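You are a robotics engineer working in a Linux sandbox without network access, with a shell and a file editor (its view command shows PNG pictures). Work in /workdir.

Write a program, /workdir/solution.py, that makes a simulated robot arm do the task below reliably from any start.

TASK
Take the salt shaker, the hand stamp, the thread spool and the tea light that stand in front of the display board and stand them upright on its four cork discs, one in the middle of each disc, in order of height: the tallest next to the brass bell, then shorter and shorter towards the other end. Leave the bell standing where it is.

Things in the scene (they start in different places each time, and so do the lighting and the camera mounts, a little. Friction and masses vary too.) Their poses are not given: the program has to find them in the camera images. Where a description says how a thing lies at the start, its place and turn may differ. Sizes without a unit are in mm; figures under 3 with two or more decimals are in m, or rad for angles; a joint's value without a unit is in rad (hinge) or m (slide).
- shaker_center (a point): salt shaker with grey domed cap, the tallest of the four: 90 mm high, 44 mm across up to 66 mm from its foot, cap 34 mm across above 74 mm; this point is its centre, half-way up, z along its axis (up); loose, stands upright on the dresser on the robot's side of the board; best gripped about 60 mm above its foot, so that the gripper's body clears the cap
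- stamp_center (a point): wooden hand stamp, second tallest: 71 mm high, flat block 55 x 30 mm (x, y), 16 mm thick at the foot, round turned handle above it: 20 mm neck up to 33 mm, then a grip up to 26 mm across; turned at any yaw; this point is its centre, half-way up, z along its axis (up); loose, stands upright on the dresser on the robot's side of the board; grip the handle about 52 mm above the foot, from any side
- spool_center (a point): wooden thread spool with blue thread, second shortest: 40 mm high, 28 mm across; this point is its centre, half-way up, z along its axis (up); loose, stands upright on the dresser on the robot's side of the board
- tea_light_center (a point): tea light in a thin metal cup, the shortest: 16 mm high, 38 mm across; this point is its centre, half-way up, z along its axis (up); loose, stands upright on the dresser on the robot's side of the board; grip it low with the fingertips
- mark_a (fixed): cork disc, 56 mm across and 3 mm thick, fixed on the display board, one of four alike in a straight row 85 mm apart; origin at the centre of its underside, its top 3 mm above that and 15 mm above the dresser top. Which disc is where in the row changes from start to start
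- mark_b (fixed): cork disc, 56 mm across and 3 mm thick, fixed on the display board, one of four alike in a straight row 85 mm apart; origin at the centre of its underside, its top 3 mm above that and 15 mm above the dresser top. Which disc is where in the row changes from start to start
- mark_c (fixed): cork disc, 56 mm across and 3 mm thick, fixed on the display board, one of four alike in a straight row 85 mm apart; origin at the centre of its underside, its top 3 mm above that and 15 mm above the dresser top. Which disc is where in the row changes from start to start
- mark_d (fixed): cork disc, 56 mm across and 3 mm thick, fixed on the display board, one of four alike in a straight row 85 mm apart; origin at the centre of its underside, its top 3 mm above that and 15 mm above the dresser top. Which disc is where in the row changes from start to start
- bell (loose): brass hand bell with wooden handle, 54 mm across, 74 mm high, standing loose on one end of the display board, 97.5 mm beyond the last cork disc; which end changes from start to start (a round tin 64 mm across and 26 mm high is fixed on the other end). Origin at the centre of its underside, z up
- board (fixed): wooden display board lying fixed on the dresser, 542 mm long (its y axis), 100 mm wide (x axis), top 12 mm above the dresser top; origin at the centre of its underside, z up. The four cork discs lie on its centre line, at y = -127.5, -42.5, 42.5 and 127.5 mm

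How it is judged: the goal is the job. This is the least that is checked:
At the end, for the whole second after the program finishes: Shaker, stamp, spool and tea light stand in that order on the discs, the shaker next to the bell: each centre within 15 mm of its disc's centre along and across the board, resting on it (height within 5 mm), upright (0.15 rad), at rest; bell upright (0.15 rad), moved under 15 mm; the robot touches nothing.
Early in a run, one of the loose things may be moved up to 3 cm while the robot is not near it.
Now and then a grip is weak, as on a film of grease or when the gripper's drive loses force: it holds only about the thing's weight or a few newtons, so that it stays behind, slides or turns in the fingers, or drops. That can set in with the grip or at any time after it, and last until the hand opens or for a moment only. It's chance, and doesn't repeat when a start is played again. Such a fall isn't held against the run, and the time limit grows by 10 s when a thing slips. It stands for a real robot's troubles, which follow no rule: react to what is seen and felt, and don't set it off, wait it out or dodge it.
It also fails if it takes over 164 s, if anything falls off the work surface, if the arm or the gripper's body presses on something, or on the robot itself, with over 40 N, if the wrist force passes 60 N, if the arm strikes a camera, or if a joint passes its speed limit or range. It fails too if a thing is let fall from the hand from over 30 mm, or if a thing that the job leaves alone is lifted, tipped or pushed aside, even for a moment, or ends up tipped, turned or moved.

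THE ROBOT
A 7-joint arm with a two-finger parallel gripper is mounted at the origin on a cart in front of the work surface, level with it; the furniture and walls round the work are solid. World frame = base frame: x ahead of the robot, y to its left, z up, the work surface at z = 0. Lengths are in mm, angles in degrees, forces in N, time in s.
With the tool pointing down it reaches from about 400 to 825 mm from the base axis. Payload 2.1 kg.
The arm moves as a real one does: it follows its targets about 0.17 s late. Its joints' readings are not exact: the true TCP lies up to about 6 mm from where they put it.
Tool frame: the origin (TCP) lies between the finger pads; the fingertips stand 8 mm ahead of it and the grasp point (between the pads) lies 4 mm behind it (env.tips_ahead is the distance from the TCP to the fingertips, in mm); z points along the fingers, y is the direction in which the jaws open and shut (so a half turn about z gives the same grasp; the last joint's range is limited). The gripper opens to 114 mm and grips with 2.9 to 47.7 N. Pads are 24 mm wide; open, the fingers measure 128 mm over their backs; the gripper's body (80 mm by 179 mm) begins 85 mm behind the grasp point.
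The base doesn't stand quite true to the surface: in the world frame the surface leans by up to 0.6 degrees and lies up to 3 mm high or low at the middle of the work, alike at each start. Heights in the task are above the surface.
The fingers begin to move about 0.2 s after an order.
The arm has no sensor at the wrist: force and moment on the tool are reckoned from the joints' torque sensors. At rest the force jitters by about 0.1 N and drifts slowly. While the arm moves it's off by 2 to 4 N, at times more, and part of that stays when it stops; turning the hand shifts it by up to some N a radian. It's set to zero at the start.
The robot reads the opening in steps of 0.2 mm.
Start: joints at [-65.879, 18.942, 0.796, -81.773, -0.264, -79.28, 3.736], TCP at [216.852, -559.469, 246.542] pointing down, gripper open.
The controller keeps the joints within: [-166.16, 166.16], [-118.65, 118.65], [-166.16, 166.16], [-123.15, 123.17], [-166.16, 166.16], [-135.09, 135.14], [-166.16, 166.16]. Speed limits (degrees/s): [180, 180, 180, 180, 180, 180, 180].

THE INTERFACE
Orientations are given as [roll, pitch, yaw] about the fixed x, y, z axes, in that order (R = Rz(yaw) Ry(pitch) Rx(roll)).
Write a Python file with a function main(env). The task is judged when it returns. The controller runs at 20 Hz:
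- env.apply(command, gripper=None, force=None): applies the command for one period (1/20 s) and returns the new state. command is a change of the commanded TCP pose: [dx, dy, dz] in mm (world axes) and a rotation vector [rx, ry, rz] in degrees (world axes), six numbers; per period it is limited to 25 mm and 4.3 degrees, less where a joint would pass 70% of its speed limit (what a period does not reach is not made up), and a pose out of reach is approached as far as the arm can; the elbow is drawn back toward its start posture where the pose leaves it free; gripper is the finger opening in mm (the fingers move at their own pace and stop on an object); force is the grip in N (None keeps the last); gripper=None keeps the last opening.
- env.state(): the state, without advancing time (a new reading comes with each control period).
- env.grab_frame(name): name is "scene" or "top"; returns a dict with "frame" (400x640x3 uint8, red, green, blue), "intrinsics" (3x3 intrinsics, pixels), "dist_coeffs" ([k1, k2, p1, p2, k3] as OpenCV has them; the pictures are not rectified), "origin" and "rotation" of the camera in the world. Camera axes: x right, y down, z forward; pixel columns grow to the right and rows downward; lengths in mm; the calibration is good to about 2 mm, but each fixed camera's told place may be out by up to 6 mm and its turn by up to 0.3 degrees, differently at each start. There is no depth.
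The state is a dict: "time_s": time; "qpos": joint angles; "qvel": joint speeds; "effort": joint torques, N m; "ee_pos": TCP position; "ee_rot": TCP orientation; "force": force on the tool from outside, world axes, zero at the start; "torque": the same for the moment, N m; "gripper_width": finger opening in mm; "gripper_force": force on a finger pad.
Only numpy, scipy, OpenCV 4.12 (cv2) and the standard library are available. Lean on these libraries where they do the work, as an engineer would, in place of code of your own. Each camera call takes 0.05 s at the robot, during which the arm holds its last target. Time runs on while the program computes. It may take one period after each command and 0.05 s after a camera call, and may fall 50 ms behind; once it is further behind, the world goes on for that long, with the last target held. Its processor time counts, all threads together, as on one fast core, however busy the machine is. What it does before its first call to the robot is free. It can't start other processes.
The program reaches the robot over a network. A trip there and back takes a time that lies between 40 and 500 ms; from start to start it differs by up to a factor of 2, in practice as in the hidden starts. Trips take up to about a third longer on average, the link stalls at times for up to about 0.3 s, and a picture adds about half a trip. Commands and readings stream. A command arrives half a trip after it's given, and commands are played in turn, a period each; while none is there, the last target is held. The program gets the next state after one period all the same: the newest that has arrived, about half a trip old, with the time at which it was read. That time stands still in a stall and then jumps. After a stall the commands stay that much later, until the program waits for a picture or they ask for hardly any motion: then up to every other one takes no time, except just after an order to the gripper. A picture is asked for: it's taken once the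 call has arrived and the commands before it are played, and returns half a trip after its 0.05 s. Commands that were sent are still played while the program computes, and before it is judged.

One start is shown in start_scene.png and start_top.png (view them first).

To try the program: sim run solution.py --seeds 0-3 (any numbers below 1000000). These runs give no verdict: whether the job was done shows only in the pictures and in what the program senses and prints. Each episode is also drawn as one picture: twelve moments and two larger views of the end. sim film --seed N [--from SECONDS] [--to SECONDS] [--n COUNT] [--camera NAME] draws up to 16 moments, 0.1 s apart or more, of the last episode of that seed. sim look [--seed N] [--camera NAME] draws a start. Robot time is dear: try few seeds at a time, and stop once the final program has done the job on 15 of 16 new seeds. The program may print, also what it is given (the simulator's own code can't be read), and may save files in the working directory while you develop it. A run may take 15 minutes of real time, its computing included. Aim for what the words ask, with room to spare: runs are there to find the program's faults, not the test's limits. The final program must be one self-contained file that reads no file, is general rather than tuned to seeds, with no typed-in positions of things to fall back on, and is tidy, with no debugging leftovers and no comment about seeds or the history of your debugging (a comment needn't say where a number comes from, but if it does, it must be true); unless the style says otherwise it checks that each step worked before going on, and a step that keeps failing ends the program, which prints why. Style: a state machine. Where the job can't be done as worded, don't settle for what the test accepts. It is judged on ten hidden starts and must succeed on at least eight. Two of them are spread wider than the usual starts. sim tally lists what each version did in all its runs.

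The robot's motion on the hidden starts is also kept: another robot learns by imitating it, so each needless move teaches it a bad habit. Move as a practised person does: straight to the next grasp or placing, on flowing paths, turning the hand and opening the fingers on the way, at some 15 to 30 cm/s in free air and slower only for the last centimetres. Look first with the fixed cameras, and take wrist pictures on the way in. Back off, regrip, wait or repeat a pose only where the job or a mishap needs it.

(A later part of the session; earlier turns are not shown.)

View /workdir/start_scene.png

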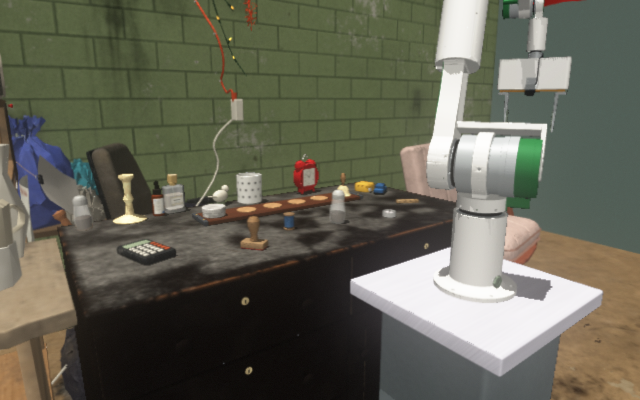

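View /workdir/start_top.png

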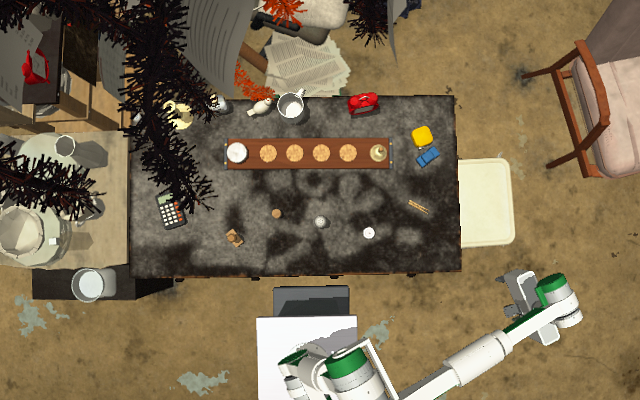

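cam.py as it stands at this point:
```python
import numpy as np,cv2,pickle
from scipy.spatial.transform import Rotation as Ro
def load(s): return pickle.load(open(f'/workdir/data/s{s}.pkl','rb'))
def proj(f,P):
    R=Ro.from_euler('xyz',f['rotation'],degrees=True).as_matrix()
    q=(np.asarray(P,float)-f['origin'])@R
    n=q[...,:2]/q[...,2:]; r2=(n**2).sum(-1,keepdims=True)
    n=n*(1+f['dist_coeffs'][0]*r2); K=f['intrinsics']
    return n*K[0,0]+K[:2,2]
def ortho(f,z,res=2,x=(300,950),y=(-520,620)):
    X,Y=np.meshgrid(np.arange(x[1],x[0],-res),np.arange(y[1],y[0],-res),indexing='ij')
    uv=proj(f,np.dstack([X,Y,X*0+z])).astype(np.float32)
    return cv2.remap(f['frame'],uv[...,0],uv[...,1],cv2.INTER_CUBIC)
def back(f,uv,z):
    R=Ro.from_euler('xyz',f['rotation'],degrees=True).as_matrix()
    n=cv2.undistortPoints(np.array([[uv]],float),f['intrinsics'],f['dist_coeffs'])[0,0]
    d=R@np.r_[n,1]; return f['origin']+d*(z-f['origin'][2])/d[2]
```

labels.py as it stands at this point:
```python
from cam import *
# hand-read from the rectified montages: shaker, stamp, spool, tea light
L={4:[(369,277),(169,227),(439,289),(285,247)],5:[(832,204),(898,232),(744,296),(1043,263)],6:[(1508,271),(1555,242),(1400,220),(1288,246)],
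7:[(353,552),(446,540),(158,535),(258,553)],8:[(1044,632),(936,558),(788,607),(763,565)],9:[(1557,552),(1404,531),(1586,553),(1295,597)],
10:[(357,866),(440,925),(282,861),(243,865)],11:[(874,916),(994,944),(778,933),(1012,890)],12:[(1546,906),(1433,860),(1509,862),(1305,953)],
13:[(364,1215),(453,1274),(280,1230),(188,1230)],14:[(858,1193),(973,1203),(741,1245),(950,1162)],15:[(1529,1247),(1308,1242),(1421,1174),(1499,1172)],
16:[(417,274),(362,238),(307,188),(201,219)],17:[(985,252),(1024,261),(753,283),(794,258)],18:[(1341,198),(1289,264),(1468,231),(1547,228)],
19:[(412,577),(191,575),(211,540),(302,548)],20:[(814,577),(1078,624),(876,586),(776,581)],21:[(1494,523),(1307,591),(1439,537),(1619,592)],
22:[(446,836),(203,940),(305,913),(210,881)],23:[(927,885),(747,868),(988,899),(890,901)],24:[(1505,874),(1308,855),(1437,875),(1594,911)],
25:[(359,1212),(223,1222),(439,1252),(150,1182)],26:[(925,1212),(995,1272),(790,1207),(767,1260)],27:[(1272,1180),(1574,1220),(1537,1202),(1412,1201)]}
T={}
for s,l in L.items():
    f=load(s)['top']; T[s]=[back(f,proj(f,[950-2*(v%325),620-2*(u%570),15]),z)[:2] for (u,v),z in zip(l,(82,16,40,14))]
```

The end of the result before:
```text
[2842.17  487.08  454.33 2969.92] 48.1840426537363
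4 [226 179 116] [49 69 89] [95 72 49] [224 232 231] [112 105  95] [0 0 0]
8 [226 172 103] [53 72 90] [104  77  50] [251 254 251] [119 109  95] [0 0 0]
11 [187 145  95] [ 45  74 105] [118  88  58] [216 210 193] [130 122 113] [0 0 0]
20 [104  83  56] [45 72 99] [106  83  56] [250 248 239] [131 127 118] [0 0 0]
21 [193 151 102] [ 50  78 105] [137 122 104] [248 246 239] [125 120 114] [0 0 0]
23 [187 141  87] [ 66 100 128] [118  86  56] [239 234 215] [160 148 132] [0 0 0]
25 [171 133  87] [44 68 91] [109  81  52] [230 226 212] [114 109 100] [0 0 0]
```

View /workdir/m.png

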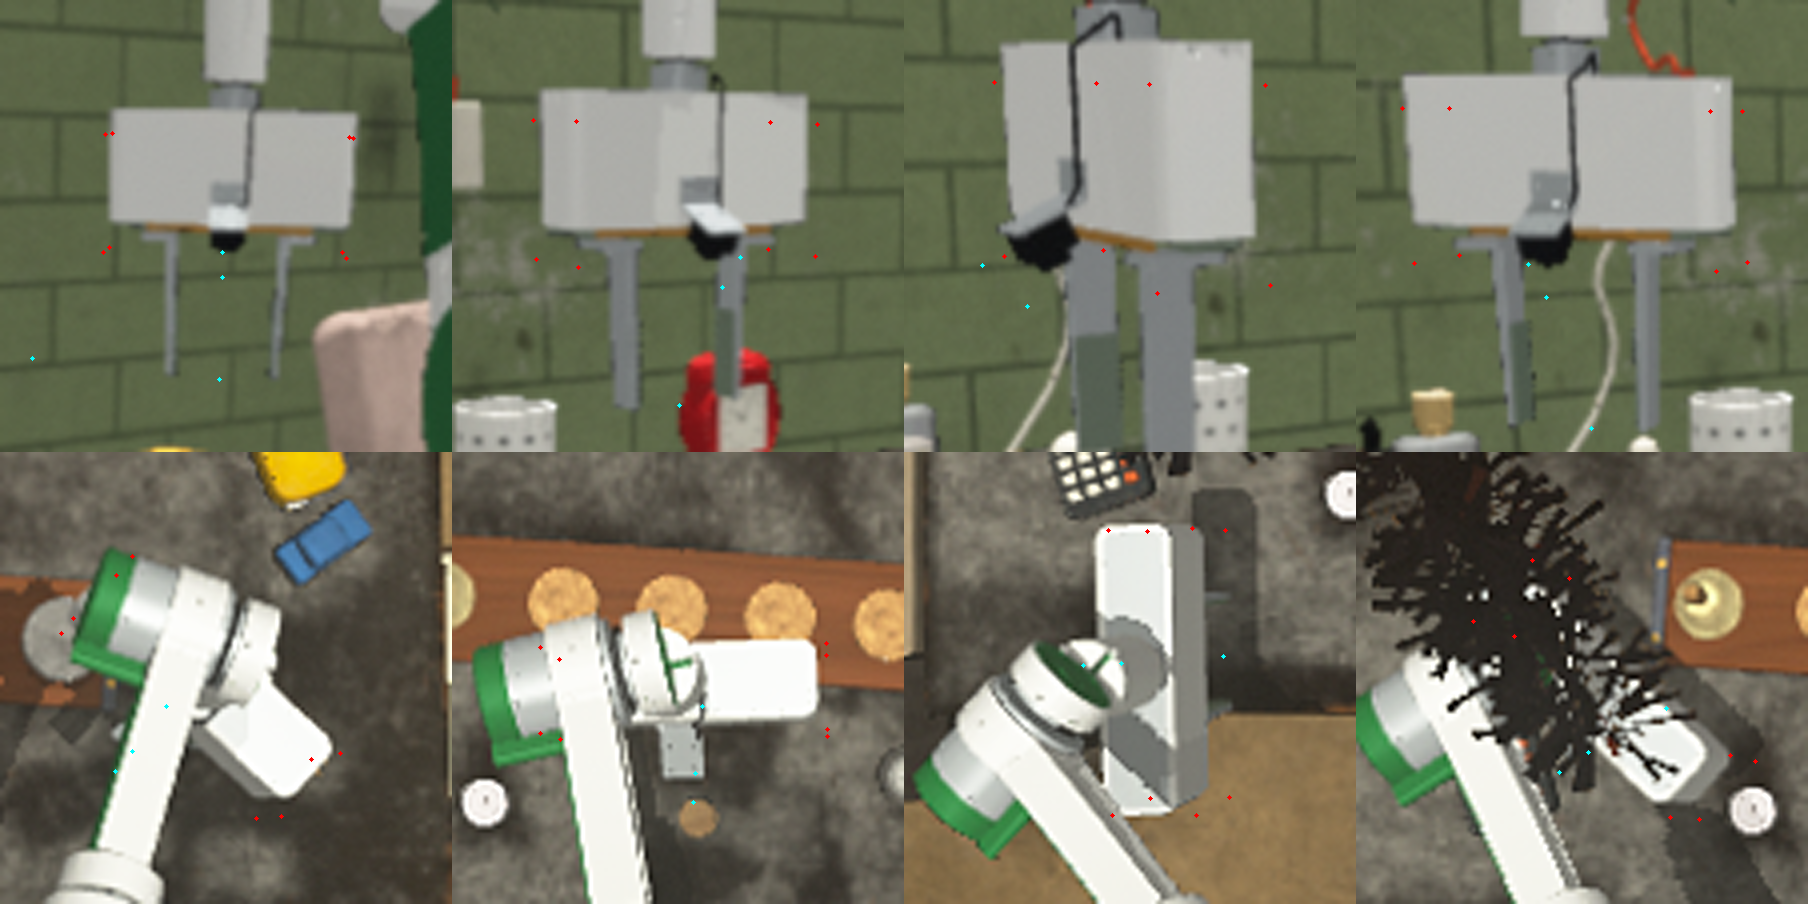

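```bash
cd /workdir; python3 - <<'E'
from cam import *
import itertools
np.set_printoptions(suppress=True,precision=2,linewidth=200)
log,pics=pickle.load(open('data/explore.pkl','rb'))
Q=np.array([l[3]['qpos'] for l in log[::10]]);P=np.array([l[3]['ee_pos'] for l in log[::10]]);E=Ro.from_euler('xyz',[l[3]['ee_rot'] for l in log[::10]],degrees=True)
for s3,s5,s7 in itertools.product((1,-1),repeat=3):
    R1=Ro.from_euler('ZY',Q[:,:2],degrees=True);R2=R1*Ro.from_euler('ZY',Q[:,2:4]*[s3,-1],degrees=True);R3=R2*Ro.from_euler('ZY',Q[:,4:6]*[s5,-1],degrees=True)
    R4=R3*Ro.from_euler('Z',Q[:,6:]*s7,degrees=True); D=R4.inv()*E
    A=np.concatenate([np.tile([[0],[0],[1]],(len(Q),1,1)),R1.as_matrix(),R2.as_matrix()],2).reshape(-1,7)
    x=np.linalg.lstsq(A,(P-E.apply([0,0,400])).ravel(),rcond=None)[0]
    print(s3,s5,s7,np.degrees((D*D[0].inv()).magnitude().max()),D[0].as_euler('xyz',degrees=True),x,np.abs(A@x-(P-E.apply([0,0,400])).ravel()).max())
ims=[]
for i in (4,10,14):
  p=pics[i]; s=p['state']; col=[]
  for n in('scene','top'):
    c=p[n]['frame'].copy()
    for z in range(200,500,50): cv2.circle(c,tuple(np.round(proj(p[n],s['ee_pos']+[0,0,z])).astype(int)),1,(255,0,0) if z%100 else (0,0,255),-1)
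    for z in range(0,400,50): cv2.circle(c,tuple(np.round(proj(p[n],[0,0,z])).astype(int)),1,(255,0,0) if z%100 else (0,0,255),-1)
    col.append(c)
  ims.append(np.vstack(col))
cv2.imwrite('m.png',np.hstack(ims)[...,::-1])
E
```

View /workdir/m.png

```text
1 1 1 8.32485439281431e-14 [   0.    0. -180.] [ 281.8    -3.22   68.53  474.9    -0.68 -104.9   454.92] 2.3365922613454586
1 1 -1 178.01349450414213 [   0.      0.   -172.54] [ 281.8    -3.22   68.53  474.9    -0.68 -104.9   454.92] 2.3365922613454586
1 -1 1 13.208059206630697 [ -0.02   0.   180.  ] [ 281.8    -3.22   68.53  474.9    -0.68 -104.9   454.92] 2.3365922613454586
1 -1 -1 176.29438492848533 [  -0.02    0.   -172.55] [ 281.8    -3.22   68.53  474.9    -0.68 -104.9   454.92] 2.3365922613454586
-1 1 1 35.98339559247019 [  0.63  -0.03 178.12] [ 193.38   62.22 -210.84  514.1   -26.66  160.83  344.13] 176.50644423046936
-1 1 -1 170.28786167474374 [   0.63   -0.03 -174.42] [ 193.38   62.22 -210.84  514.1   -26.66  160.83  344.13] 176.50644423046936
-1 -1 1 40.43959766123999 [  0.61  -0.03 178.12] [ 193.38   62.22 -210.84  514.1   -26.66  160.83  344.13] 176.50644423046936
-1 -1 -1 172.26159617456426 [   0.61   -0.03 -174.42] [ 193.38   62.22 -210.84  514.1   -26.66  160.83  344.13] 176.50644423046936
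```

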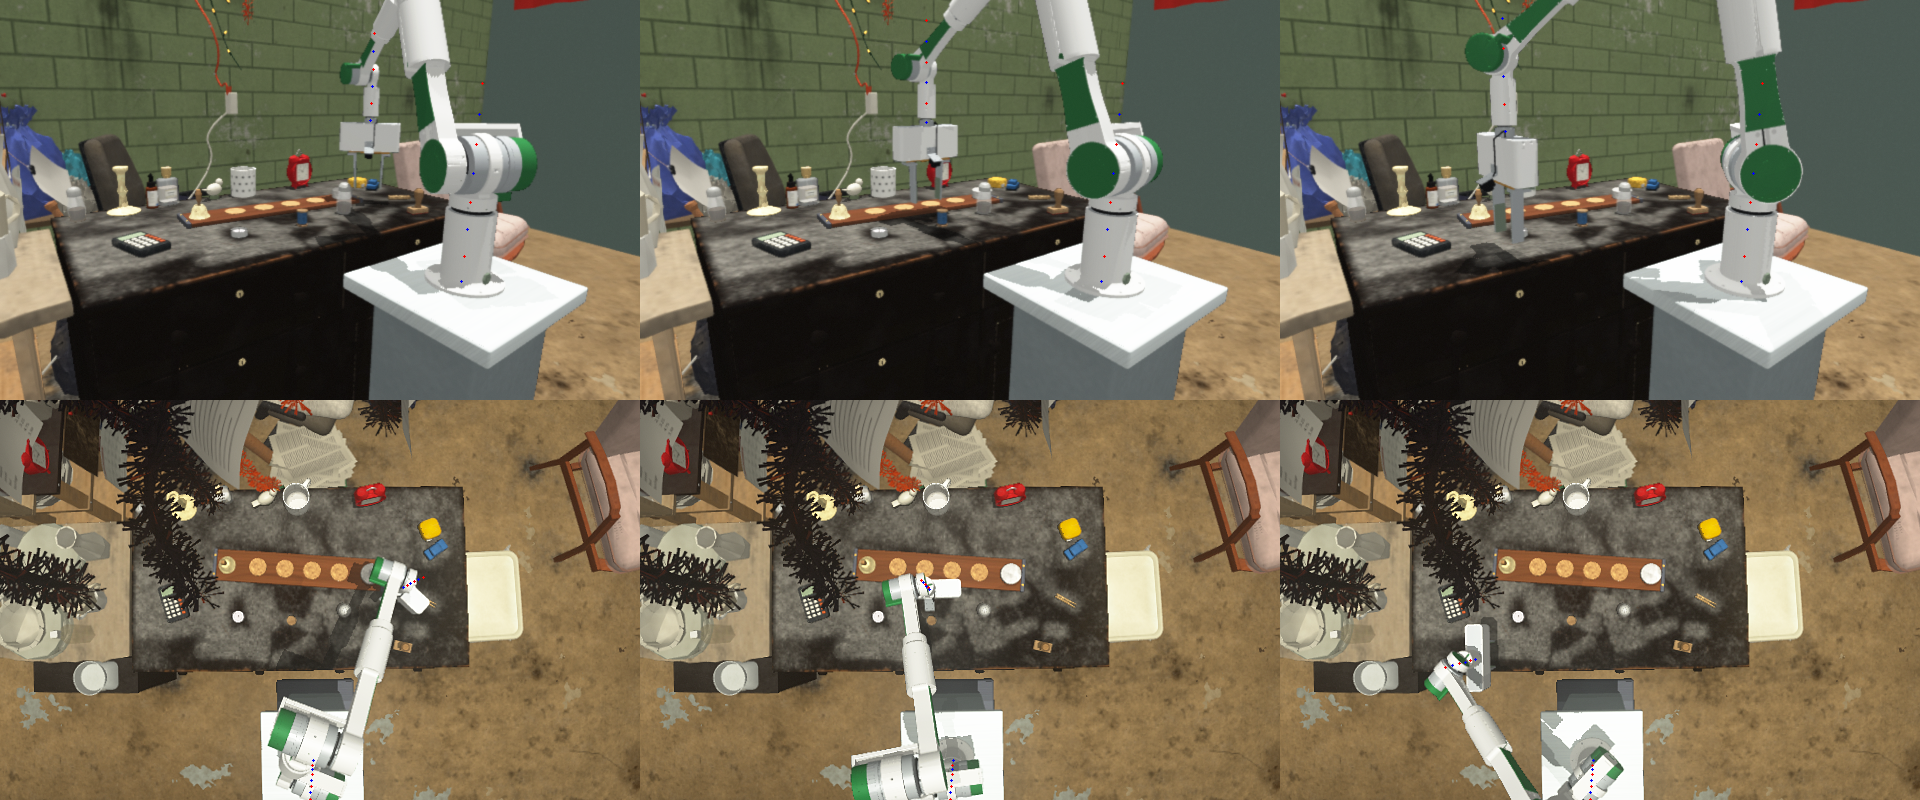

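```bash
cd /workdir; python3 - <<'E'
from cam import *
np.set_printoptions(suppress=True,precision=2,linewidth=200)
log,pics=pickle.load(open('data/explore.pkl','rb'))
Q=np.array([l[3]['qpos'] for l in log[::10]]);P=np.array([l[3]['ee_pos'] for l in log[::10]])
R1=Ro.from_euler('ZY',Q[:,:2],degrees=True);R2=R1*Ro.from_euler('ZY',Q[:,2:4]*[1,-1],degrees=True);R3=R2*Ro.from_euler('ZY',Q[:,4:6]*[1,-1],degrees=True)
A=np.concatenate([np.tile([[0],[0],[1]],(len(Q),1,1)),R1.as_matrix(),R2.as_matrix(),R3.as_matrix()],2).reshape(-1,10)
x=np.linalg.lstsq(A,P.ravel(),rcond=None)[0];print(x,np.abs(A@x-P.ravel()).max())
E
```

```text
[213.64  -0.    66.44 475.03  -0.   -67.32 451.52   0.   -36.06 332.17] 1.5916157281026244e-12
```

```bash
cd /workdir; cat > p1.py <<'E'
"""Stand the shaker, stamp, spool and tea light on the board's cork discs, tallest by the bell.

Seeing: simple solid models are drawn as each fixed camera would see them and matched to the
pictures by edges and colour. The cameras' told poses are corrected from what both of them see
and from sightings of the hand, so places come out in the frame that the arm itself reports.
Moving: each transfer is one smooth curve, the shortest found that clears everything seen.
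The job itself is the state machine in class Job. Units: mm, degrees, N, s.
"""
from dataclasses import dataclass, field
from itertools import combinations, product

import cv2
import numpy as np
from scipy import ndimage
from scipy.interpolate import BSpline
from scipy.optimize import least_squares
from scipy.spatial import cKDTree
from scipy.spatial.transform import Rotation, Slerp

cv2.setNumThreads(1)

# ---------------------------------------------------------------- geometry and models

UP = np.array([0.0, 0.0, 1.0])
BOARD_HALF = np.array([50.0, 271.0])
BOARD_TOP, DISC_TOP, DISC_RADIUS = 12.0, 15.0, 28.0
DISC_Y = (127.5, 42.5, -42.5, -127.5)  # along the board, whose y axis points to the bell
BELL_Y = 225.0

GROUND = (85, 85, 85)
WOOD, LIT_WOOD, RED_WOOD = (125, 95, 62), (205, 158, 102), (135, 75, 48)
BLUE, BRASS = (48, 75, 104), (225, 208, 145)
GLASS, GREY, WHITE = (118, 118, 118), (150, 150, 150), (245, 245, 245)


def surface(xy):
    """Height of the dresser top as the arm reads it, measured by touching it."""
    return 0.9 - 0.0025 * (np.asarray(xy)[..., 0] - 450.0)


def above(xy, height=0.0):
    xy = np.asarray(xy, float)[..., :2]
    return np.concatenate([xy, (surface(xy) + height)[..., None]], axis=-1)


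def turn(axes, angles):
    return Rotation.from_euler(axes, angles, degrees=True)


def heading(vector):
    return np.degrees(np.arctan2(vector[1], vector[0]))


def wrapped(angle, period=360.0):
    return (angle + period / 2) % period - period / 2


def length(vectors):
    return np.linalg.norm(vectors, axis=-1)


@dataclass
class Pose:
    p: np.ndarray
    r: Rotation = field(default_factory=Rotation.identity)

    def __matmul__(self, other):
        return Pose(self.points(other.p), self.r * other.r)

    def inverse(self):
        return Pose(-self.r.inv().apply(self.p), self.r.inv())

    def points(self, local):
        return self.p + self.r.apply(local)

    def shape(self, parts):
        return [(self.points(corners), colour) for corners, colour in parts]

    def shifted(self, by):
        return Pose(self.p + by, self.r)


# A shape is a list of convex parts, each given as (corners, colour).
def turned(colour, *profile):
    """Solid of revolution through (radius, height) pairs."""
    a = np.linspace(0, 2 * np.pi, 20, endpoint=False)
    return np.vstack([np.c_[r * np.cos(a), r * np.sin(a), np.full(20, z)] for r, z in profile]), colour


def block(colour, xs, ys, zs):
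    return np.array(list(product(xs, ys, zs)), float), colour


def rounded_block(colour, half_x, half_y, radius, zs):
    post, _ = turned(colour, *[(radius, z) for z in zs])
    inset = np.array([half_x - radius, half_y - radius, 0])
    return np.vstack([post + inset * (i, j, 0) for i, j in product((-1, 1), repeat=2)]), colour


@dataclass(frozen=True, eq=False)
class Kind:
    name: str
    height: float
    radius: float  # of the foot
    grip_width: float
    grip_height: float  # of the TCP above the foot
    shape: list
    yaws: tuple = (0,)  # turns that look different


KINDS = (
    Kind("shaker", 90, 22, 44, 54, [
        turned(GLASS, (20, 0), (22, 10), (22, 30), (16, 70)),
        turned(GREY, (17, 70), (17, 79)),
        turned(WHITE, (16.5, 79), (13, 86), (6, 90))]),
    Kind("stamp", 71, 31.5, 26, 47, [
        block(WOOD, (-27.5, 27.5), (-15, 15), (1, 16)),
        block(LIT_WOOD, (-27, 27), (-14.5, 14.5), (16,)),
        turned(WOOD, (10, 16), (8, 23)),
        turned(WOOD, (7.5, 23), (8.5, 33), (13, 58)),
        turned(LIT_WOOD, (13, 59), (11, 67), (5, 71))], tuple(range(0, 180, 30))),
    Kind("spool", 40, 14, 28, 20, [
        turned(WOOD, (14, 0), (14, 4)),
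        turned(BLUE, (13, 4), (13, 36)),
        turned(LIT_WOOD, (14, 36), (14, 40))]),
    Kind("tea light", 16, 19, 38, 11, [
        turned(GREY, (19, 0), (19, 15)),
        turned(WHITE, (18, 14))]),
)
SHAKER, STAMP, SPOOL, TEA_LIGHT = KINDS

PLANK = [block(RED_WOOD, (-50, 50), (-262, 262), (0, BOARD_TOP))]
DISC = [turned(LIT_WOOD, (DISC_RADIUS, DISC_TOP - 1), (DISC_RADIUS, DISC_TOP))]
BELL = [turned(BRASS, (27, 12), (20, 22)), turned(BRASS, (20, 22), (16, 42), (9, 48)),
        turned(WOOD, (4, 48), (7, 68), (5, 86))]
TIN = [turned(GREY, (32, 12), (32, 38)), turned(WHITE, (32, 38))]
FITTINGS = [(y, DISC) for y in DISC_Y] + [(BELL_Y, BELL), (-BELL_Y, TIN)]

HOUSING = [rounded_block(GREY, 24.5, 89.5, 8, (-108, -193)),
           rounded_block(WHITE, 24.5, 89.5, 8, (-193,))]
# For shoulder, elbow and wrist: the offset to the next joint, then, generously, the joint's drum
# (radius, from y, to y) and the link that follows it (radius, y, length).
LINKS = (((0, 66.4, 475.0), (68, -125, 105), (50, 66, 475)),
         ((0, -67.3, 451.5), (75, -105, 125), (36, -67, 450)),
         ((0, -36.1, 332.2), (48, -62, 80), (30, -36, 140)))
SHOULDER_HEIGHT = 213.6


def tool_pose(state):
    return Pose(np.array(state["ee_pos"]), turn("xyz", state["ee_rot"]))


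def arm_shape(state):
    """The robot, apart from the gripper's housing, for telling what it hides."""
    parts = [turned(GREY, (55, 0), (55, SHOULDER_HEIGHT))]
    joint = Pose(SHOULDER_HEIGHT * UP)
    angles = np.reshape(state["qpos"][:6], (3, 2)) * [(1, 1), (1, -1), (1, -1)]
    for pair, (offset, (drum, y0, y1), (tube, y, span)) in zip(angles, LINKS):
        joint = Pose(joint.p, joint.r * turn("ZY", pair))
        parts += Pose(joint.p, joint.r * turn("x", -90)).shape([turned(GREY, (drum, y0), (drum, y1))])
        parts += Pose(joint.points([0, y, 0]), joint.r).shape([turned(GREY, (tube, 0), (tube, span))])
        joint = Pose(joint.points(offset), joint.r)
    half = state["gripper_width"] / 2
    hand = [block(GREY, (-13, 13), (s * half, s * (half + 10)), (8, -100)) for s in (-1, 1)]
    hand.append(block(GREY, (-72, -25), (-15, 15), (-88, -130)))
    return parts + tool_pose(state).shape(hand)


# ---------------------------------------------------------------- cameras and matching

class Camera:
    """A fixed camera: its told pose and a correction (turn in degrees, shift in mm) to it."""

    def __init__(self, shot):
        self.matrix, self.distortion = shot["intrinsics"], shot["dist_coeffs"]
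        self.told = self.pose = Pose(np.array(shot["origin"]), turn("xyz", shot["rotation"]))

    def correct(self, change):
        self.pose = Pose(self.told.p + change[3:], Rotation.from_rotvec(change[:3], degrees=True) * self.told.r)

    def pixels(self, points):
        local = (np.reshape(points, (-1, 3)) - self.pose.p) @ self.pose.r.as_matrix()
        pixels, _ = cv2.projectPoints(local, np.zeros(3), np.zeros(3), self.matrix, self.distortion)
        return pixels.reshape(np.shape(points)[:-1] + (2,))

    def points(self, pixels, z):
        """Where the pixels' rays reach height z."""
        flat = cv2.undistortPoints(np.reshape(pixels, (-1, 1, 2)).astype(float), self.matrix, self.distortion)[:, 0]
        rays = self.pose.r.apply(np.c_[flat, np.ones(len(flat))])
        points = self.pose.p + rays * ((z - self.pose.p[2]) / rays[:, 2])[:, None]
        return points.reshape(np.shape(pixels)[:-1] + (3,))


def ramp(x, zero, one):
    return np.clip((x - zero) / (one - zero), 0, 1)


def edge_features(rgb):
    """Edge direction as a double-angle vector, of nearly the same size for any clear edge."""
    soft = cv2.GaussianBlur(rgb, (0, 0), 0.6)
    gx, gy = (cv2.Scharr(soft, -1, dx, 1 - dx, scale=1 / 32) for dx in (1, 0))
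    xx, yy, xy = (cv2.transform(a * b, np.ones((1, 3))) for a, b in ((gx, gx), (gy, gy), (gx, gy)))
    size = np.sqrt((xx + yy + 1) * (cv2.GaussianBlur(xx + yy, (0, 0), 1.5) + 150))
    return cv2.merge([(xx - yy) / size, 2 * xy / size])


def colour_features(rgb, pale):
    """How far each pixel is wood, red wood, brass, blue and white (paler than the dresser)."""
    r, g, b = cv2.split(rgb + 6)
    warmth, yellowness = (r - b) / (r + b), g / r
    warm = ramp(warmth, 0.08, 0.24)
    red, yellow = ramp(yellowness, 0.72, 0.63), ramp(yellowness, 0.85, 0.92)
    white = ramp((g - pale) / (261 - pale), 0.15, 0.5) * ramp(abs(warmth), 0.14, 0.07)
    return [warm * (1 - red) * (1 - yellow / 2), warm * red, warm * yellow, ramp(warmth, -0.08, -0.28), white]


def fill(image, pixels, value):
    hull = cv2.convexHull(np.round(pixels * 16).astype(np.int32))
    cv2.fillConvexPoly(image, hull, value, shift=4)


def cut(image, corner, size):
    return cv2.warpAffine(image, np.c_[np.eye(2), -corner], tuple(map(int, size)), flags=cv2.INTER_NEAREST)


@dataclass
class Match:
    score: float  # 0 for no likeness, about 1 for a perfect one
    seen: float  # share of the outline that nothing known hides
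    shift: np.ndarray  # in pixels, from where the shape was expected

    @property
    def evidence(self):
        return (self.score - CHANCE_SCORE) * self.seen

    @property
    def good(self):
        return self.score > GOOD_SCORE and self.seen > 0.4


CHANCE_SCORE, GOOD_SCORE = 0.25, 0.42


class View:
    """One picture, ready to have shapes matched against it."""
    FINE = 6  # shapes are drawn this many times finer than the picture

    def __init__(self, camera, frame):
        self.camera = camera
        u, v = camera.pixels(above(np.mgrid[330:600:12, -330:250:12].T.reshape(-1, 2))).round().astype(int).T
        dresser = frame[v, u].astype(np.float32)
        dresser = dresser[dresser[:, 1] >= np.median(dresser[:, 1])] + 1
        rgb = frame * np.median(dresser[:, 1:2] / dresser, axis=0)
        self.edges = edge_features(rgb)
        self.colours = colour_features(rgb, float(np.percentile(dresser[:, 1], 75)))
        self.bare = np.ones(frame.shape[:2], np.float32)

    def clear_of(self, parts):
        """Mask of the pixels that these parts leave in sight."""
        mask = self.bare.copy()
        for corners, _ in parts:
            fill(mask, self.camera.pixels(corners), 0)
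        return mask

    def draw(self, parts):
        parts = sorted(parts, key=lambda part: (round(part[0][:, 2].mean()),
                                                -length(part[0].mean(0) - self.camera.pose.p)))
        outlines = [self.camera.pixels(corners) for corners, _ in parts]
        corner = np.floor(np.vstack(outlines).min(0)) - 4
        size = (np.ceil(np.vstack(outlines).max(0)) + 5 - corner).astype(int)
        image = np.full((size[1] * self.FINE, size[0] * self.FINE, 3), GROUND[0], np.uint8)
        for pixels, (_, colour) in zip(outlines, parts):
            fill(image, (pixels - corner + 0.5) * self.FINE - 0.5, colour)
        image = cv2.resize(image, tuple(size), interpolation=cv2.INTER_AREA).astype(np.float32)
        return cv2.GaussianBlur(image, (0, 0), 0.5), corner, size

    def scores(self, parts, reach, mask):
        """Likeness and unhidden share of the shape, for every shift up to reach pixels."""
        model, corner, size = self.draw(parts)
        window = corner - reach, size + 2 * np.asarray(reach)
        clear = cv2.erode(cut(mask, *window), None)

        def slide(image, template):
            return cv2.matchTemplate(image, template, cv2.TM_CCORR)

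        edges = edge_features(model)
        weight = (edges ** 2).sum(2)
        in_sight = slide(clear, weight)
        outline = slide(cut(self.edges, *window) * clear[..., None], edges) / (in_sight + 2)
        shared, total = 0.5, 1.0
        for expected, found in zip(colour_features(model, 135), self.colours):
            if expected.max() > 0.6:
                found = cut(found, *window) * clear
                shared = shared + 2 * slide(found, expected)
                total = total + slide(clear, expected ** 2) + slide(found ** 2, cv2.dilate(expected, None, iterations=2))
        return np.clip(outline, 0, None) * (0.35 + 0.65 * shared / total), in_sight / weight.sum()

    def match(self, parts, reach, mask=None):
        """The best match within reach pixels, to a fraction of a pixel."""
        score, seen = self.scores(parts, reach + 1, self.bare if mask is None else mask)
        merit = (score * np.sqrt(np.abs(seen)))[1:-1, 1:-1]
        v, u = np.add(np.unravel_index(merit.argmax(), merit.shape), 1)
        shift, best = np.array([u, v]) - reach - 1.0, score[v, u]
        for axis, (a, b, c) in enumerate((score[v, u - 1:u + 2], score[v - 1:v + 2, u])):
            step = np.clip((c - a) / (2 * max(2 * b - a - c, 1e-6)), -0.7, 0.7)
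            shift[axis] += step
            best += (c - a) * step / 4
        return Match(float(best), float(seen[v, u]), shift)

    def evidence(self, parts, moves, mask):
        """Evidence for the shape standing at each of a grid of displacements from where it is."""
        middle = np.vstack([corners for corners, _ in parts]).mean(0)
        shifts = self.camera.pixels(middle + moves) - self.camera.pixels(middle)
        reach = np.ceil(np.abs(shifts).max((0, 1))).astype(int) + 1
        score, seen = self.scores(parts, reach, mask)
        evidence = cv2.dilate(((score - CHANCE_SCORE) * seen).astype(np.float32), None)
        return cv2.remap(evidence, (shifts + reach).astype(np.float32), None, cv2.INTER_LINEAR)
E
cat > t1.py <<'E'
from p1 import *
from labels import T,load
import time
np.set_printoptions(suppress=True,precision=1,linewidth=200)
for s in T:
    d=load(s); t=time.time(); V={n:View(Camera(d[n]),d[n]['frame']) for n in('top','scene')}; t1=time.time()-t
    o=''
    for k,xy in zip(KINDS,T[s]):
        best=max(([V[n].match(Pose(above(xy),turn('z',y)).shape(k.shape),r) for n,r in(('top',2),('scene',7))] for y in (range(0,180,10) if k is STAMP else [0])),key=lambda m:m[0].score+m[1].score)
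        o+=' | %.2f %.2f %12s'%(best[0].score,best[1].score,best[1].shift)
    print('%2d'%s,o,'%.3f %.3f'%(t1,time.time()-t))
E
python3 t1.py
```

```text
 4  | 0.64 0.57  [-1.4 -0.4] | 0.19 0.47  [-0.9 -0.1] | 0.90 0.51  [-2.2 -2.2] | 0.76 0.60  [-2.1 -0.5] 0.033 0.126
 5  | 0.72 0.44  [-2.2  0. ] | 0.58 0.40  [-2.4 -0.6] | 0.78 0.70  [-2.6 -1.1] | 0.53 0.27  [-2.4 -0. ] 0.030 0.110
 6  | 0.69 0.58  [-2.8 -1.1] | 0.80 0.46  [-2.5 -1.4] | 0.86 0.49  [-2.4 -2.8] | 0.70 0.54  [-3.5 -1.2] 0.017 0.095
 7  | 0.77 0.53    [1.8 2.2] | 0.70 0.51    [1.4 1.7] | 0.03 0.23      [0. 7.] | 0.82 0.47    [1.3 2.5] 0.013 0.090
 8  | 0.78 0.27  [-0.6 -3.4] | 0.71 0.56  [-1.4 -1.7] | 0.79 0.73  [-1.6 -2.7] | 0.34 0.60  [-2.3 -1.8] 0.015 0.093
 9  | 0.74 0.57    [2.9 1.1] | 0.76 0.56    [2.4 0.9] | 0.94 0.57    [2.5 0.6] | 0.74 0.51    [2.5 2. ] 0.014 0.094
10  | 0.77 0.63  [ 1.4 -0.1] | 0.72 0.41  [ 1.3 -0.3] | 0.91 0.47  [ 0.4 -1.3] | 0.84 0.66  [ 0.6 -0.4] 0.014 0.098
11  | 0.81 0.63  [-0.7  1. ] | 0.77 0.53  [-2.2  0.6] | 0.73 0.61  [-1.6 -0.2] | 0.91 0.68  [-2.   0.2] 0.016 0.101
12  | 0.75 0.49  [ 2.4 -0.6] | 0.82 0.55  [ 2.1 -0.8] | 0.82 0.40  [ 1.6 -1.5] | 0.83 0.44    [3.3 0.3] 0.014 0.098
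13  | 0.80 0.52  [ 2.4 -0.2] | 0.80 0.66  [ 2.6 -0.6] | 0.83 0.66  [ 2.8 -1. ] | 0.84 0.67    [1.7 0.1] 0.017 0.102
14  | 0.89 0.49  [-0.1  0.2] | 0.63 0.41    [0.  0.2] | 0.62 0.70  [-0.8 -1.1] | 0.83 0.67  [-0.2  0.5] 0.016 0.097
15  | 0.70 0.51    [3.2 1.9] | 0.60 0.72    [4.2 1.1] | 0.85 0.45  [ 3.2 -0.1] | 0.74 0.54    [2.8 1.5] 0.013 0.098
16  | 0.77 0.56  [-2.5  2.5] | 0.63 0.48  [-3.1  2.7] | 0.87 0.46  [-3.   1.2] | 0.74 0.45  [-3.6  2.1] 0.014 0.095
17  | 0.81 0.66  [-2.6 -0.3] | 0.74 0.39  [-3.1 -1. ] | 0.65 0.68  [-3.  -1.9] | 0.62 0.64  [-3.4 -1. ] 0.015 0.099
18  | 0.67 0.43    [3.5 1.6] | 0.58 0.65      [4. 1.] | 0.72 0.57    [3.2 0.8] | 0.88 0.68    [3.  1.5] 0.013 0.097
19  | 0.78 0.67    [1.8 1. ] | 0.71 0.54    [1.6 1.8] | 0.77 0.33    [0.6 1. ] | 0.87 0.67    [1.4 1.4] 0.014 0.097
20  | 0.80 0.57  [-2.6 -1.3] | 0.65 0.34  [-0.1 -0.4] | 0.40 0.40  [-0.  -1.8] | 0.74 0.79  [-1.6 -2. ] 0.013 0.093
21  | 0.75 0.36  [ 2.7 -1.4] | 0.58 0.67  [ 4.7 -2.1] | 0.90 0.58  [ 2.6 -2.8] | 0.82 0.46  [ 2.4 -0.9] 0.022 0.106
22  | 0.74 0.52    [0.3 2.6] | 0.60 0.60    [1.1 3.2] | 0.82 0.66    [0.2 2.3] | 0.65 0.62    [0.6 3.1] 0.015 0.096
23  | 0.73 0.46    [0.8 0.9] | 0.36 0.49    [1.  0.8] | 0.92 0.55    [0.4 0.3] | 0.74 0.59    [0.7 0.5] 0.018 0.101
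24  | 0.64 0.31  [-0.4  0.3] | 0.21 0.48  [-0.9  0.7] | 0.94 0.53  [-0.6 -0.8] | 0.78 0.45  [-0.3 -0.1] 0.013 0.094
25  | 0.70 0.36    [2.1 2.2] | 0.68 0.48    [1.5 1.7] | 0.79 0.63    [1.9 1. ] | 0.23 0.47  [-0.9  1.4] 0.015 0.094
26  | 0.69 0.45  [-2.6  2.9] | 0.76 0.53  [-3.3  2. ] | 0.70 0.55  [-2.3  1.8] | 0.79 0.55  [-2.6  3. ] 0.012 0.089
27  | 0.13 0.43  [-1.9  2. ] | 0.80 0.62  [-1.   1.9] | 0.83 0.56  [-1.7  1.3] | 0.87 0.74  [-2.6  2.5] 0.018 0.097
```

```bash
cd /workdir; ls; cat > p2.py <<'E'


# ---------------------------------------------------------------- what is where

class Stuck(Exception):
    """The job can't go on; the message says why."""


NEAR_REACH, FAR_REACH = 400.0, 815.0


@dataclass
class Sighting:
    """A point at a known height above the dresser, and its pixel in each camera that saw it."""
    height: float
    pixels: dict


@dataclass
class Thing:
    kind: Kind
    sighting: Sighting  # of its centre
    attitude: Rotation


class World:
    def __init__(self, shots, state):
        self.cameras = {name: Camera(shot) for name, shot in shots.items()}
        self.correction = np.zeros((len(shots), 6))
        self.landmarks = []  # sightings made by both cameras
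        self.hand_sightings = []  # (point, camera name, pixel)
        self.fittings = []  # (place along the board, sighting)
        self.things = {}
        self.take_in(shots, state)

    def take_in(self, shots, state):
        self.views = {name: View(self.cameras[name], shot["frame"]) for name, shot in shots.items()}
        self.arm = arm_shape(state)
        self.housing = tool_pose(state).shape(HOUSING)
        self.past_robot = {name: view.clear_of(self.arm + self.housing) for name, view in self.views.items()}

    def point(self, sighting):
        """Where a sighted point is. The top camera tells it better, so it has the first say."""
        name = "top" if "top" in sighting.pixels else "scene"
        camera, pixel = self.cameras[name], sighting.pixels[name]
        return camera.points(pixel, sighting.height + surface(camera.points(pixel, sighting.height)))

    def pose(self, kind):
        thing = self.things[kind]
        return centred(kind, self.point(thing.sighting), thing.attitude)

    def disc(self, kind):
        return above(self.board.points([0, DISC_Y[KINDS.index(kind)], 0]), DISC_TOP)

    def ground(self, xy):
        """Height above the dresser of whatever a thing at xy rests on."""
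        local = (np.asarray(xy)[..., :2] - self.board.p[:2]) @ self.board.r.as_matrix()[:2, :2]
        to_disc = np.min([length(local - (0, y)) for y in DISC_Y], axis=0)
        return np.where(to_disc < DISC_RADIUS, DISC_TOP, BOARD_TOP * (abs(local) < BOARD_HALF).all(-1))

    def masks(self, point, skip=None):
        """For each view, the pixels where neither the robot nor a known thing is in front of point."""
        masks = {}
        for name, view in self.views.items():
            eye = view.camera.pose.p
            nearer = [part for kind, thing in self.things.items()
                      if kind is not skip and length(self.point(thing.sighting) - eye) < length(point - eye)
                      for part in self.pose(kind).shape(kind.shape)]
            masks[name] = self.past_robot[name] * view.clear_of(nearer)
        return masks

    def sighting(self, point, matches):
        pixels = {name: self.cameras[name].pixels(point) + match.shift for name, match in matches.items() if match.good}
        return Sighting(point[2] - surface(point), pixels)

    def calibrate(self):
        """Correct the cameras so that they agree with each other and with the arm."""
        doubt = np.array([0.15, 0.15, 0.15, 4.0, 4.0, 3.0])

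        def errors(scaled):
            for camera, change in zip(self.cameras.values(), scaled.reshape(-1, 6) * doubt):
                camera.correct(change)
            misses = [self.cameras[name].pixels(point) - pixel for point, name, pixel in self.hand_sightings]
            misses += list(self.cameras["scene"].pixels(self.cameras["top"].points(in_top, heights)) - in_scene)
            misses = np.ravel(misses) / 0.35
            return np.r_[scaled, misses / (1 + misses ** 2 / 4) ** 0.25]

        if self.landmarks:
            in_top, in_scene = (np.array([s.pixels[name] for s in self.landmarks]) for name in ("top", "scene"))
            heights = np.array([self.point(s)[2] for s in self.landmarks])
            fit = least_squares(errors, (self.correction / doubt).ravel(), ftol=1e-3)
            errors(fit.x)
            self.correction = fit.x.reshape(-1, 6) * doubt
        along = [y for y, _ in self.fittings]
        points = [self.point(s)[:2] for _, s in self.fittings]
        trust = [1.0 if "top" in s.pixels else 0.2 for _, s in self.fittings]
        direction, middle = np.polyfit(along, points, 1, w=trust)
        self.board = Pose(above(middle), turn("z", heading(direction) - 90))

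    def sight_hand(self):
        """Find the gripper's housing in the pictures and let it correct the cameras."""
        for name, view in self.views.items():
            point = self.housing[-1 if name == "top" else 0][0].mean(0)
            known = any(name == other for _, other, _ in self.hand_sightings)
            match = view.match(self.housing, 3 if known else 7, view.clear_of(self.arm))
            if match.outline > 0.5 and match.seen > 0.2:
                self.hand_sightings.append((point, name, view.camera.pixels(point) + match.shift))
        self.calibrate()

    def find_board(self):
        """Any two neighbouring discs suggest a few board poses; the whole board decides."""
        top = self.views["top"]
        middle = above([(NEAR_REACH + FAR_REACH) / 2, 0])
        reach = np.array([130, 70])
        score, _ = top.scores(Pose(middle).shape(DISC), reach, self.past_robot["top"])
        peaks = np.argwhere(score == ndimage.maximum_filter(score, 15))
        peaks = peaks[np.argsort(-score[tuple(peaks.T)])[:6], ::-1]
        discs = top.camera.points(top.camera.pixels(middle + DISC_TOP * UP) + peaks - reach, DISC_TOP)
        poses = []
        for a, b in sorted(combinations(discs, 2), key=lambda pair: -length(pair[0] - pair[1])):
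            for ya, yb in product(DISC_Y, repeat=2):
                if abs(length(a - b) - abs(ya - yb)) < 7:
                    axis = (a - b) / (ya - yb)
                    pose = Pose(above(a - ya * axis), turn("z", heading(axis) - 90))
                    ends = [[0, BELL_Y, 0], [0, -BELL_Y, 0]]
                    if all(length(pose.points(ends) - other.points(ends)).max() > 25 for other in poses):
                        poses.append(pose)
        if not poses:
            raise Stuck("the board's cork discs are not to be seen")

        def fitting(pose, y):
            return Pose(above(pose.points([0, y, 0])))

        def survey(pose):
            shapes = [fitting(pose, y).shape(shape) for y, shape in FITTINGS]
            return [{name: view.match(shape, 3 if name == "top" else 7, self.past_robot[name])
                     for name, view in self.views.items()} for shape in shapes]

        pose, found = max(((pose, survey(pose)) for pose in poses),
                          key=lambda option: sum(m.evidence for matches in option[1] for m in matches.values()))
        usual = np.median([matches["scene"].shift for matches in found], axis=0)
        for (y, shape), matches in zip(FITTINGS, found):
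            if length(matches["scene"].shift - usual) > 1.5:
                del matches["scene"]
            sighting = self.sighting(fitting(pose, y).p + DISC_TOP * UP, matches)
            if sighting.pixels and shape is not BELL:
                self.fittings.append((y, sighting))
            if len(sighting.pixels) == 2:
                self.landmarks.append(sighting)
        if len(self.fittings) < 3:
            raise Stuck("the board is not to be seen well enough")
        self.calibrate()

    def search(self, kind, attitudes, around, span):
        """The likeliest places for a thing within span of a point: (evidence, centre, attitude)."""
        tile, step = 160, 2.5
        tiles = int(np.ceil(2 * span / tile))
        ticks = np.arange(-span / tiles, span / tiles + step, step)
        grid = np.dstack(np.meshgrid(ticks, ticks))
        places = []
        for index in product(range(tiles), repeat=2):
            middle = np.asarray(around[:2]) + (2 * np.array(index) + 1 - tiles) * span / tiles
            xy = middle + grid
            valid = (length(xy) > NEAR_REACH - 45) & (length(xy) < FAR_REACH) & (xy[..., 0] > 0.55 * length(xy))
            for y in (BELL_Y, -BELL_Y):
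                valid &= length(xy - self.board.points([0, y, 0])[:2]) > 36
            for other, thing in self.things.items():
                if other is not kind:
                    valid &= length(xy - self.point(thing.sighting)[:2]) > 25
            if not valid.any():
                continue
            ground = above(xy, self.ground(xy))
            masks = self.masks(above(middle), kind) if tiles == 1 else self.past_robot
            for attitude in attitudes:
                rise = resting_height(kind, attitude) * UP
                parts = centred(kind, above(middle) + rise, attitude).shape(kind.shape)
                total = sum(np.maximum(view.evidence(parts, ground - above(middle), masks[name]), -0.1)
                            for name, view in self.views.items())
                total[~valid] = -1
                for _ in range(2):
                    best = np.unravel_index(total.argmax(), total.shape)
                    places.append((float(total[best]), ground[best] + rise, attitude))
                    total[length(xy - xy[best]) < 40] = -1
        distinct = []
        for place in sorted(places, key=lambda place: -place[0]):
            if len(distinct) < 4 and all(length(place[1] - other[1]) > 25 for other in distinct):
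                distinct.append(place)
        return distinct

    def measure(self, kind, centre, attitude, reach=2):
        """Match a thing closely about a given pose: (evidence, thing or None, matches)."""
        masks = self.masks(centre, kind)

        def matches(attitude):
            parts = centred(kind, centre, attitude).shape(kind.shape)
            return {name: view.match(parts, reach, masks[name]) for name, view in self.views.items()}

        def evidence(found):
            return sum(max(match.evidence, -0.1) for match in found.values())

        yaws = (0,) if len(kind.yaws) == 1 and is_upright(attitude) else (0, -7, 7, -14, 14)
        options = [turn("z", yaw) * attitude for yaw in yaws]
        attitude, found = max(((a, matches(a)) for a in options), key=lambda option: evidence(option[1]))
        sighting = self.sighting(centre, found)
        return evidence(found), Thing(kind, sighting, attitude) if sighting.pixels else None, found

    def find_things(self):
        """Find all four in front of the board, no two of them in the same place."""
        forward = self.board.r.apply([1, 0, 0]) * np.sign(self.board.r.apply([1, 0, 0]) @ self.board.p)
        options = []
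        for kind in KINDS:
            places = self.search(kind, upright_attitudes(kind), (FAR_REACH - 60, 0), 480)
            measured = [self.measure(kind, centre, attitude) for _, centre, attitude in places
                        if (centre - self.board.p) @ forward < -BOARD_HALF[0]]
            options.append([(evidence, thing) for evidence, thing, _ in measured if thing])
            if not options[-1]:
                raise Stuck(f"the {kind.name} is not to be seen")
        choices = [choice for choice in product(*options)
                   if all(length((self.point(a.sighting) - self.point(b.sighting))[:2]) > 30
                          for (_, a), (_, b) in combinations(choice, 2))]
        if not choices:
            raise Stuck("the four things can't be told apart")
        self.things = {thing.kind: thing for _, thing in max(choices, key=lambda c: sum(e for e, _ in c))}
        self.landmarks += [t.sighting for t in self.things.values() if len(t.sighting.pixels) == 2]
        self.calibrate()


def centred(kind, centre, attitude):
    return Pose(centre - attitude.apply(kind.height / 2 * UP), attitude)


def is_upright(attitude):
    return attitude.apply(UP)[2] > 0.95


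def upright_attitudes(kind):
    return [turn("z", yaw) for yaw in kind.yaws]


def resting_height(kind, attitude):
    """Height of the centre of a thing that rests in this attitude."""
    if is_upright(attitude):
        return kind.height / 2
    return -min(corners[:, 2].min() for corners, _ in centred(kind, np.zeros(3), attitude).shape(kind.shape))
E
python3 - <<'E'
s=open('p1.py').read()
s=s.replace("""    seen: float  # share""","""    outline: float  # the same, by edges alone
    seen: float  # share""")
s=s.replace("return np.clip(outline, 0, None) * (0.35 + 0.65 * shared / total), in_sight / weight.sum()","return np.clip(outline, 0, None) * (0.35 + 0.65 * shared / total), outline, in_sight / weight.sum()")
s=s.replace("score, seen = self.scores(parts, reach + 1,","score, outline, seen = self.scores(parts, reach + 1,").replace("score, seen = self.scores(parts, reach, mask)","score, _, seen = self.scores(parts, reach, mask)")
s=s.replace("Match(float(best), float(seen","Match(float(best), float(outline[v, u]), float(seen").replace("0.25, 0.42","0.22, 0.33")
open('p1.py','w').write(s)
s=open('p2.py').read().replace("score, _ = top.scores","score, _, _ = top.scores"); open('p2.py','w').write(s)
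E
cat > t2.py <<'E'
exec(open('p1.py').read()+open('p2.py').read())
from labels import T,load
import time,sys
np.set_printoptions(suppress=True,precision=1,linewidth=200)
res={}
for s in T:
    d=load(s); t=time.time(); w=World({n:d[n] for n in('top','scene')},d['state']); w.find_board(); t1=time.time()-t
    o=''
    for k,xy in zip(KINDS,T[s]):
        pl=w.search(k,upright_attitudes(k),(FAR_REACH-60,0),480)
        ms=[(length(c[:2]-xy)<30,w.measure(k,c,a),c) for e,c,a in pl]
        tr=[m for m in ms if m[0]]; fa=max([m for m in ms if not m[0] and min(length(m[2][:2]-np.array(T[s])))>30],key=lambda m:m[1][0])
        if not tr: o+=' | MISSING'; continue
        e,th,f=tr[0][1]; r=f['scene'].shift*np.nan
        if th and len(th.sighting.pixels)==2:
            r=th.sighting.pixels['scene']-w.cameras['scene'].pixels(w.point(th.sighting)); res.setdefault(k.name,[]).append(r)
        o+=' | %.2f %.2f e%.2f f%5.2f %11s'%(f['top'].score,f['scene'].score,e,fa[1][0],r)
    for y,sg in w.fittings:
        if len(sg.pixels)==2: res.setdefault(abs(y),[]).append(sg.pixels['scene']-w.cameras['scene'].pixels(w.point(sg)))
    for sg in w.landmarks:
        if not any(sg is q for _,q in w.fittings): res.setdefault('bell',[]).append(sg.pixels['scene']-w.cameras['scene'].pixels(w.point(sg)))
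    print('%2d'%s,'%4.0f'%w.board.r.as_euler('xyz',degrees=True)[2],len(w.fittings),len(w.landmarks),o,'%.2f %.2f'%(t1,time.time()-t))
np.set_printoptions(precision=2)
for k,r in res.items(): print(k,len(r),np.mean(r,0),np.std(r,0))
E
python3 t2.py
```

```text
cam.py
cap.py
data
explore.py
labels.py
log.txt
m.png
m0.png
m1.png
mont.py
p1.py
pics
start_scene.png
start_top.png
t1.py
 4  171 5 6  | 0.64 0.59 e0.79 f 0.20 [ 0.3 -0.3] | 0.18 0.47 e0.22 f 0.09   [nan nan] | 0.92 0.54 e1.00 f 0.23 [ 0.5 -1.7] | 0.77 0.61 e0.94 f 0.18 [ 0.3 -0.1] 0.24 1.51
 5  175 5 5  | 0.72 0.44 e0.72 f 0.20 [ 0.6 -0. ] | 0.61 0.40 e0.57 f 0.12 [ 0.  -0.2] | 0.79 0.71 e1.06 f 0.28 [ 1.1 -1. ] | 0.53 0.28 e0.37 f 0.28   [nan nan] 0.24 1.50
 6   -2 5 5  | 0.69 0.58 e0.83 f 0.30 [-0.1 -0. ] | 0.79 0.47 e0.83 f 0.09 [-0.3 -0.4] | 0.84 0.49 e0.90 f 0.13 [-0.3 -1.6] | 0.70 0.55 e0.81 f 0.18 [ 0.2 -0.1] 0.23 1.41
 7  175 5 4  | 0.76 0.53 e0.85 f 0.30 [-0.1  0.1] | 0.77 0.50 e0.83 f 0.13 [ 0.1 -0.2] | MISSING | 0.82 0.47 e0.85 f 0.29 [-0.   0.2] 0.22 1.38
 8    6 5 5  | 0.78 0.41 e0.60 f 0.09   [nan nan] | 0.68 0.57 e0.82 f 0.12 [-0.1 -0.1] | 0.78 0.76 e1.10 f 0.24 [-0.  -0.6] | 0.34 0.62 e0.52 f 0.10 [-0.2  0.2] 0.28 1.42
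 9 -174 5 5  | 0.75 0.58 e0.88 f 0.25   [0.6 0. ] | 0.78 0.56 e0.90 f 0.20 [ 0.3 -0.2] | 0.94 0.58 e1.08 f 0.05 [ 0.3 -0.6] | 0.73 0.50 e0.79 f 0.20   [0.1 0.8] 0.26 1.40
10   -7 5 5  | 0.76 0.64 e0.96 f 0.30 [ 0.3 -0.1] | 0.71 0.48 e0.70 f 0.16 [ 0.2 -0. ] | 0.90 0.48 e0.94 f 0.15 [-0.3 -1.3] | 0.87 0.66 e1.08 f 0.17 [-0.1 -0.6] 0.21 1.35
11  -10 5 4  | 0.82 0.63 e1.01 f 0.17   [0.8 0.1] | 0.81 0.55 e0.89 f 0.19 [-0.4 -0.2] | 0.72 0.62 e0.91 f 0.15 [ 0.8 -1.1] | 0.90 0.68 e1.14 f 0.18 [-0.2 -0.4] 0.21 1.34
12   -7 5 5  | 0.75 0.49 e0.80 f 0.17   [0.4 0. ] | 0.82 0.56 e0.94 f 0.13 [-0.  -0.1] | 0.82 0.39 e0.78 f 0.03 [-0.4 -0.9] | 0.82 0.45 e0.83 f 0.25   [0.8 0.8] 0.21 1.43
13   -5 5 6  | 0.80 0.51 e0.87 f 0.15   [0.4 0. ] | 0.85 0.84 e1.01 f 0.13 [ 0.4 -0.3] | 0.82 0.65 e1.03 f 0.24 [ 0.4 -0.9] | 0.85 0.67 e1.08 f 0.23   [0.1 0.2] 0.22 1.37
14    8 5 5  | 0.89 0.50 e0.95 f 0.29   [0.  0.1] | 0.62 0.42 e0.60 f 0.22 [ 0.3 -0.1] | 0.60 0.71 e0.87 f 0.17 [-0.  -1.2] | 0.84 0.67 e1.07 f 0.17   [0.2 0.2] 0.28 1.43
15  171 5 6  | 0.69 0.51 e0.76 f 0.31   [0.1 0.4] | 0.62 0.73 e0.91 f 0.18 [ 0.1 -0.5] | 0.84 0.44 e0.84 f 0.11 [-0.4 -1.5] | 0.72 0.55 e0.83 f 0.23 [-0.4  0.1] 0.21 1.37
16  177 5 6  | 0.77 0.58 e0.91 f 0.30 [-0.   0.6] | 0.63 0.48 e0.67 f 0.24 [-0.3  0.6] | 0.88 0.44 e0.88 f 0.25 [-0.2 -0.8] | 0.74 0.45 e0.75 f 0.26 [-0.3 -0.1] 0.21 1.43
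17  177 5 6  | 0.81 0.67 e1.04 f 0.40 [ 0.1 -0.1] | 0.76 0.38 e0.70 f 0.20 [ 0.1 -0.4] | 0.66 0.69 e0.91 f 0.09 [ 0.7 -1.5] | 0.61 0.65 e0.82 f 0.20 [ 0.3 -0.6] 0.31 1.62
18  171 5 6  | 0.67 0.43 e0.66 f 0.14 [-0.2  0.5] | 0.57 0.64 e0.77 f 0.17 [-0.2 -0.1] | 0.73 0.57 e0.85 f 0.19 [-0.3 -0.5] | 0.89 0.69 e1.14 f 0.12   [0.4 0.3] 0.23 1.55
Traceback (most recent call last):
  File "/workdir/t2.py", line 12, in <module>
    tr=[m for m in ms if m[0]]; fa=max([m for m in ms if not m[0] and min(length(m[2][:2]-np.array(T[s])))>30],key=lambda m:m[1][0])
                                   ~~~^^^^^^^^^^^^^^^^^^^^^^^^^^^^^^^^^^^^^^^^^^^^^^^^^^^^^^^^^^^^^^^^^^^^^^^^^^^^^^^^^^^^^^^^^^^^^^
ValueError: max() iterable argument is empty
```

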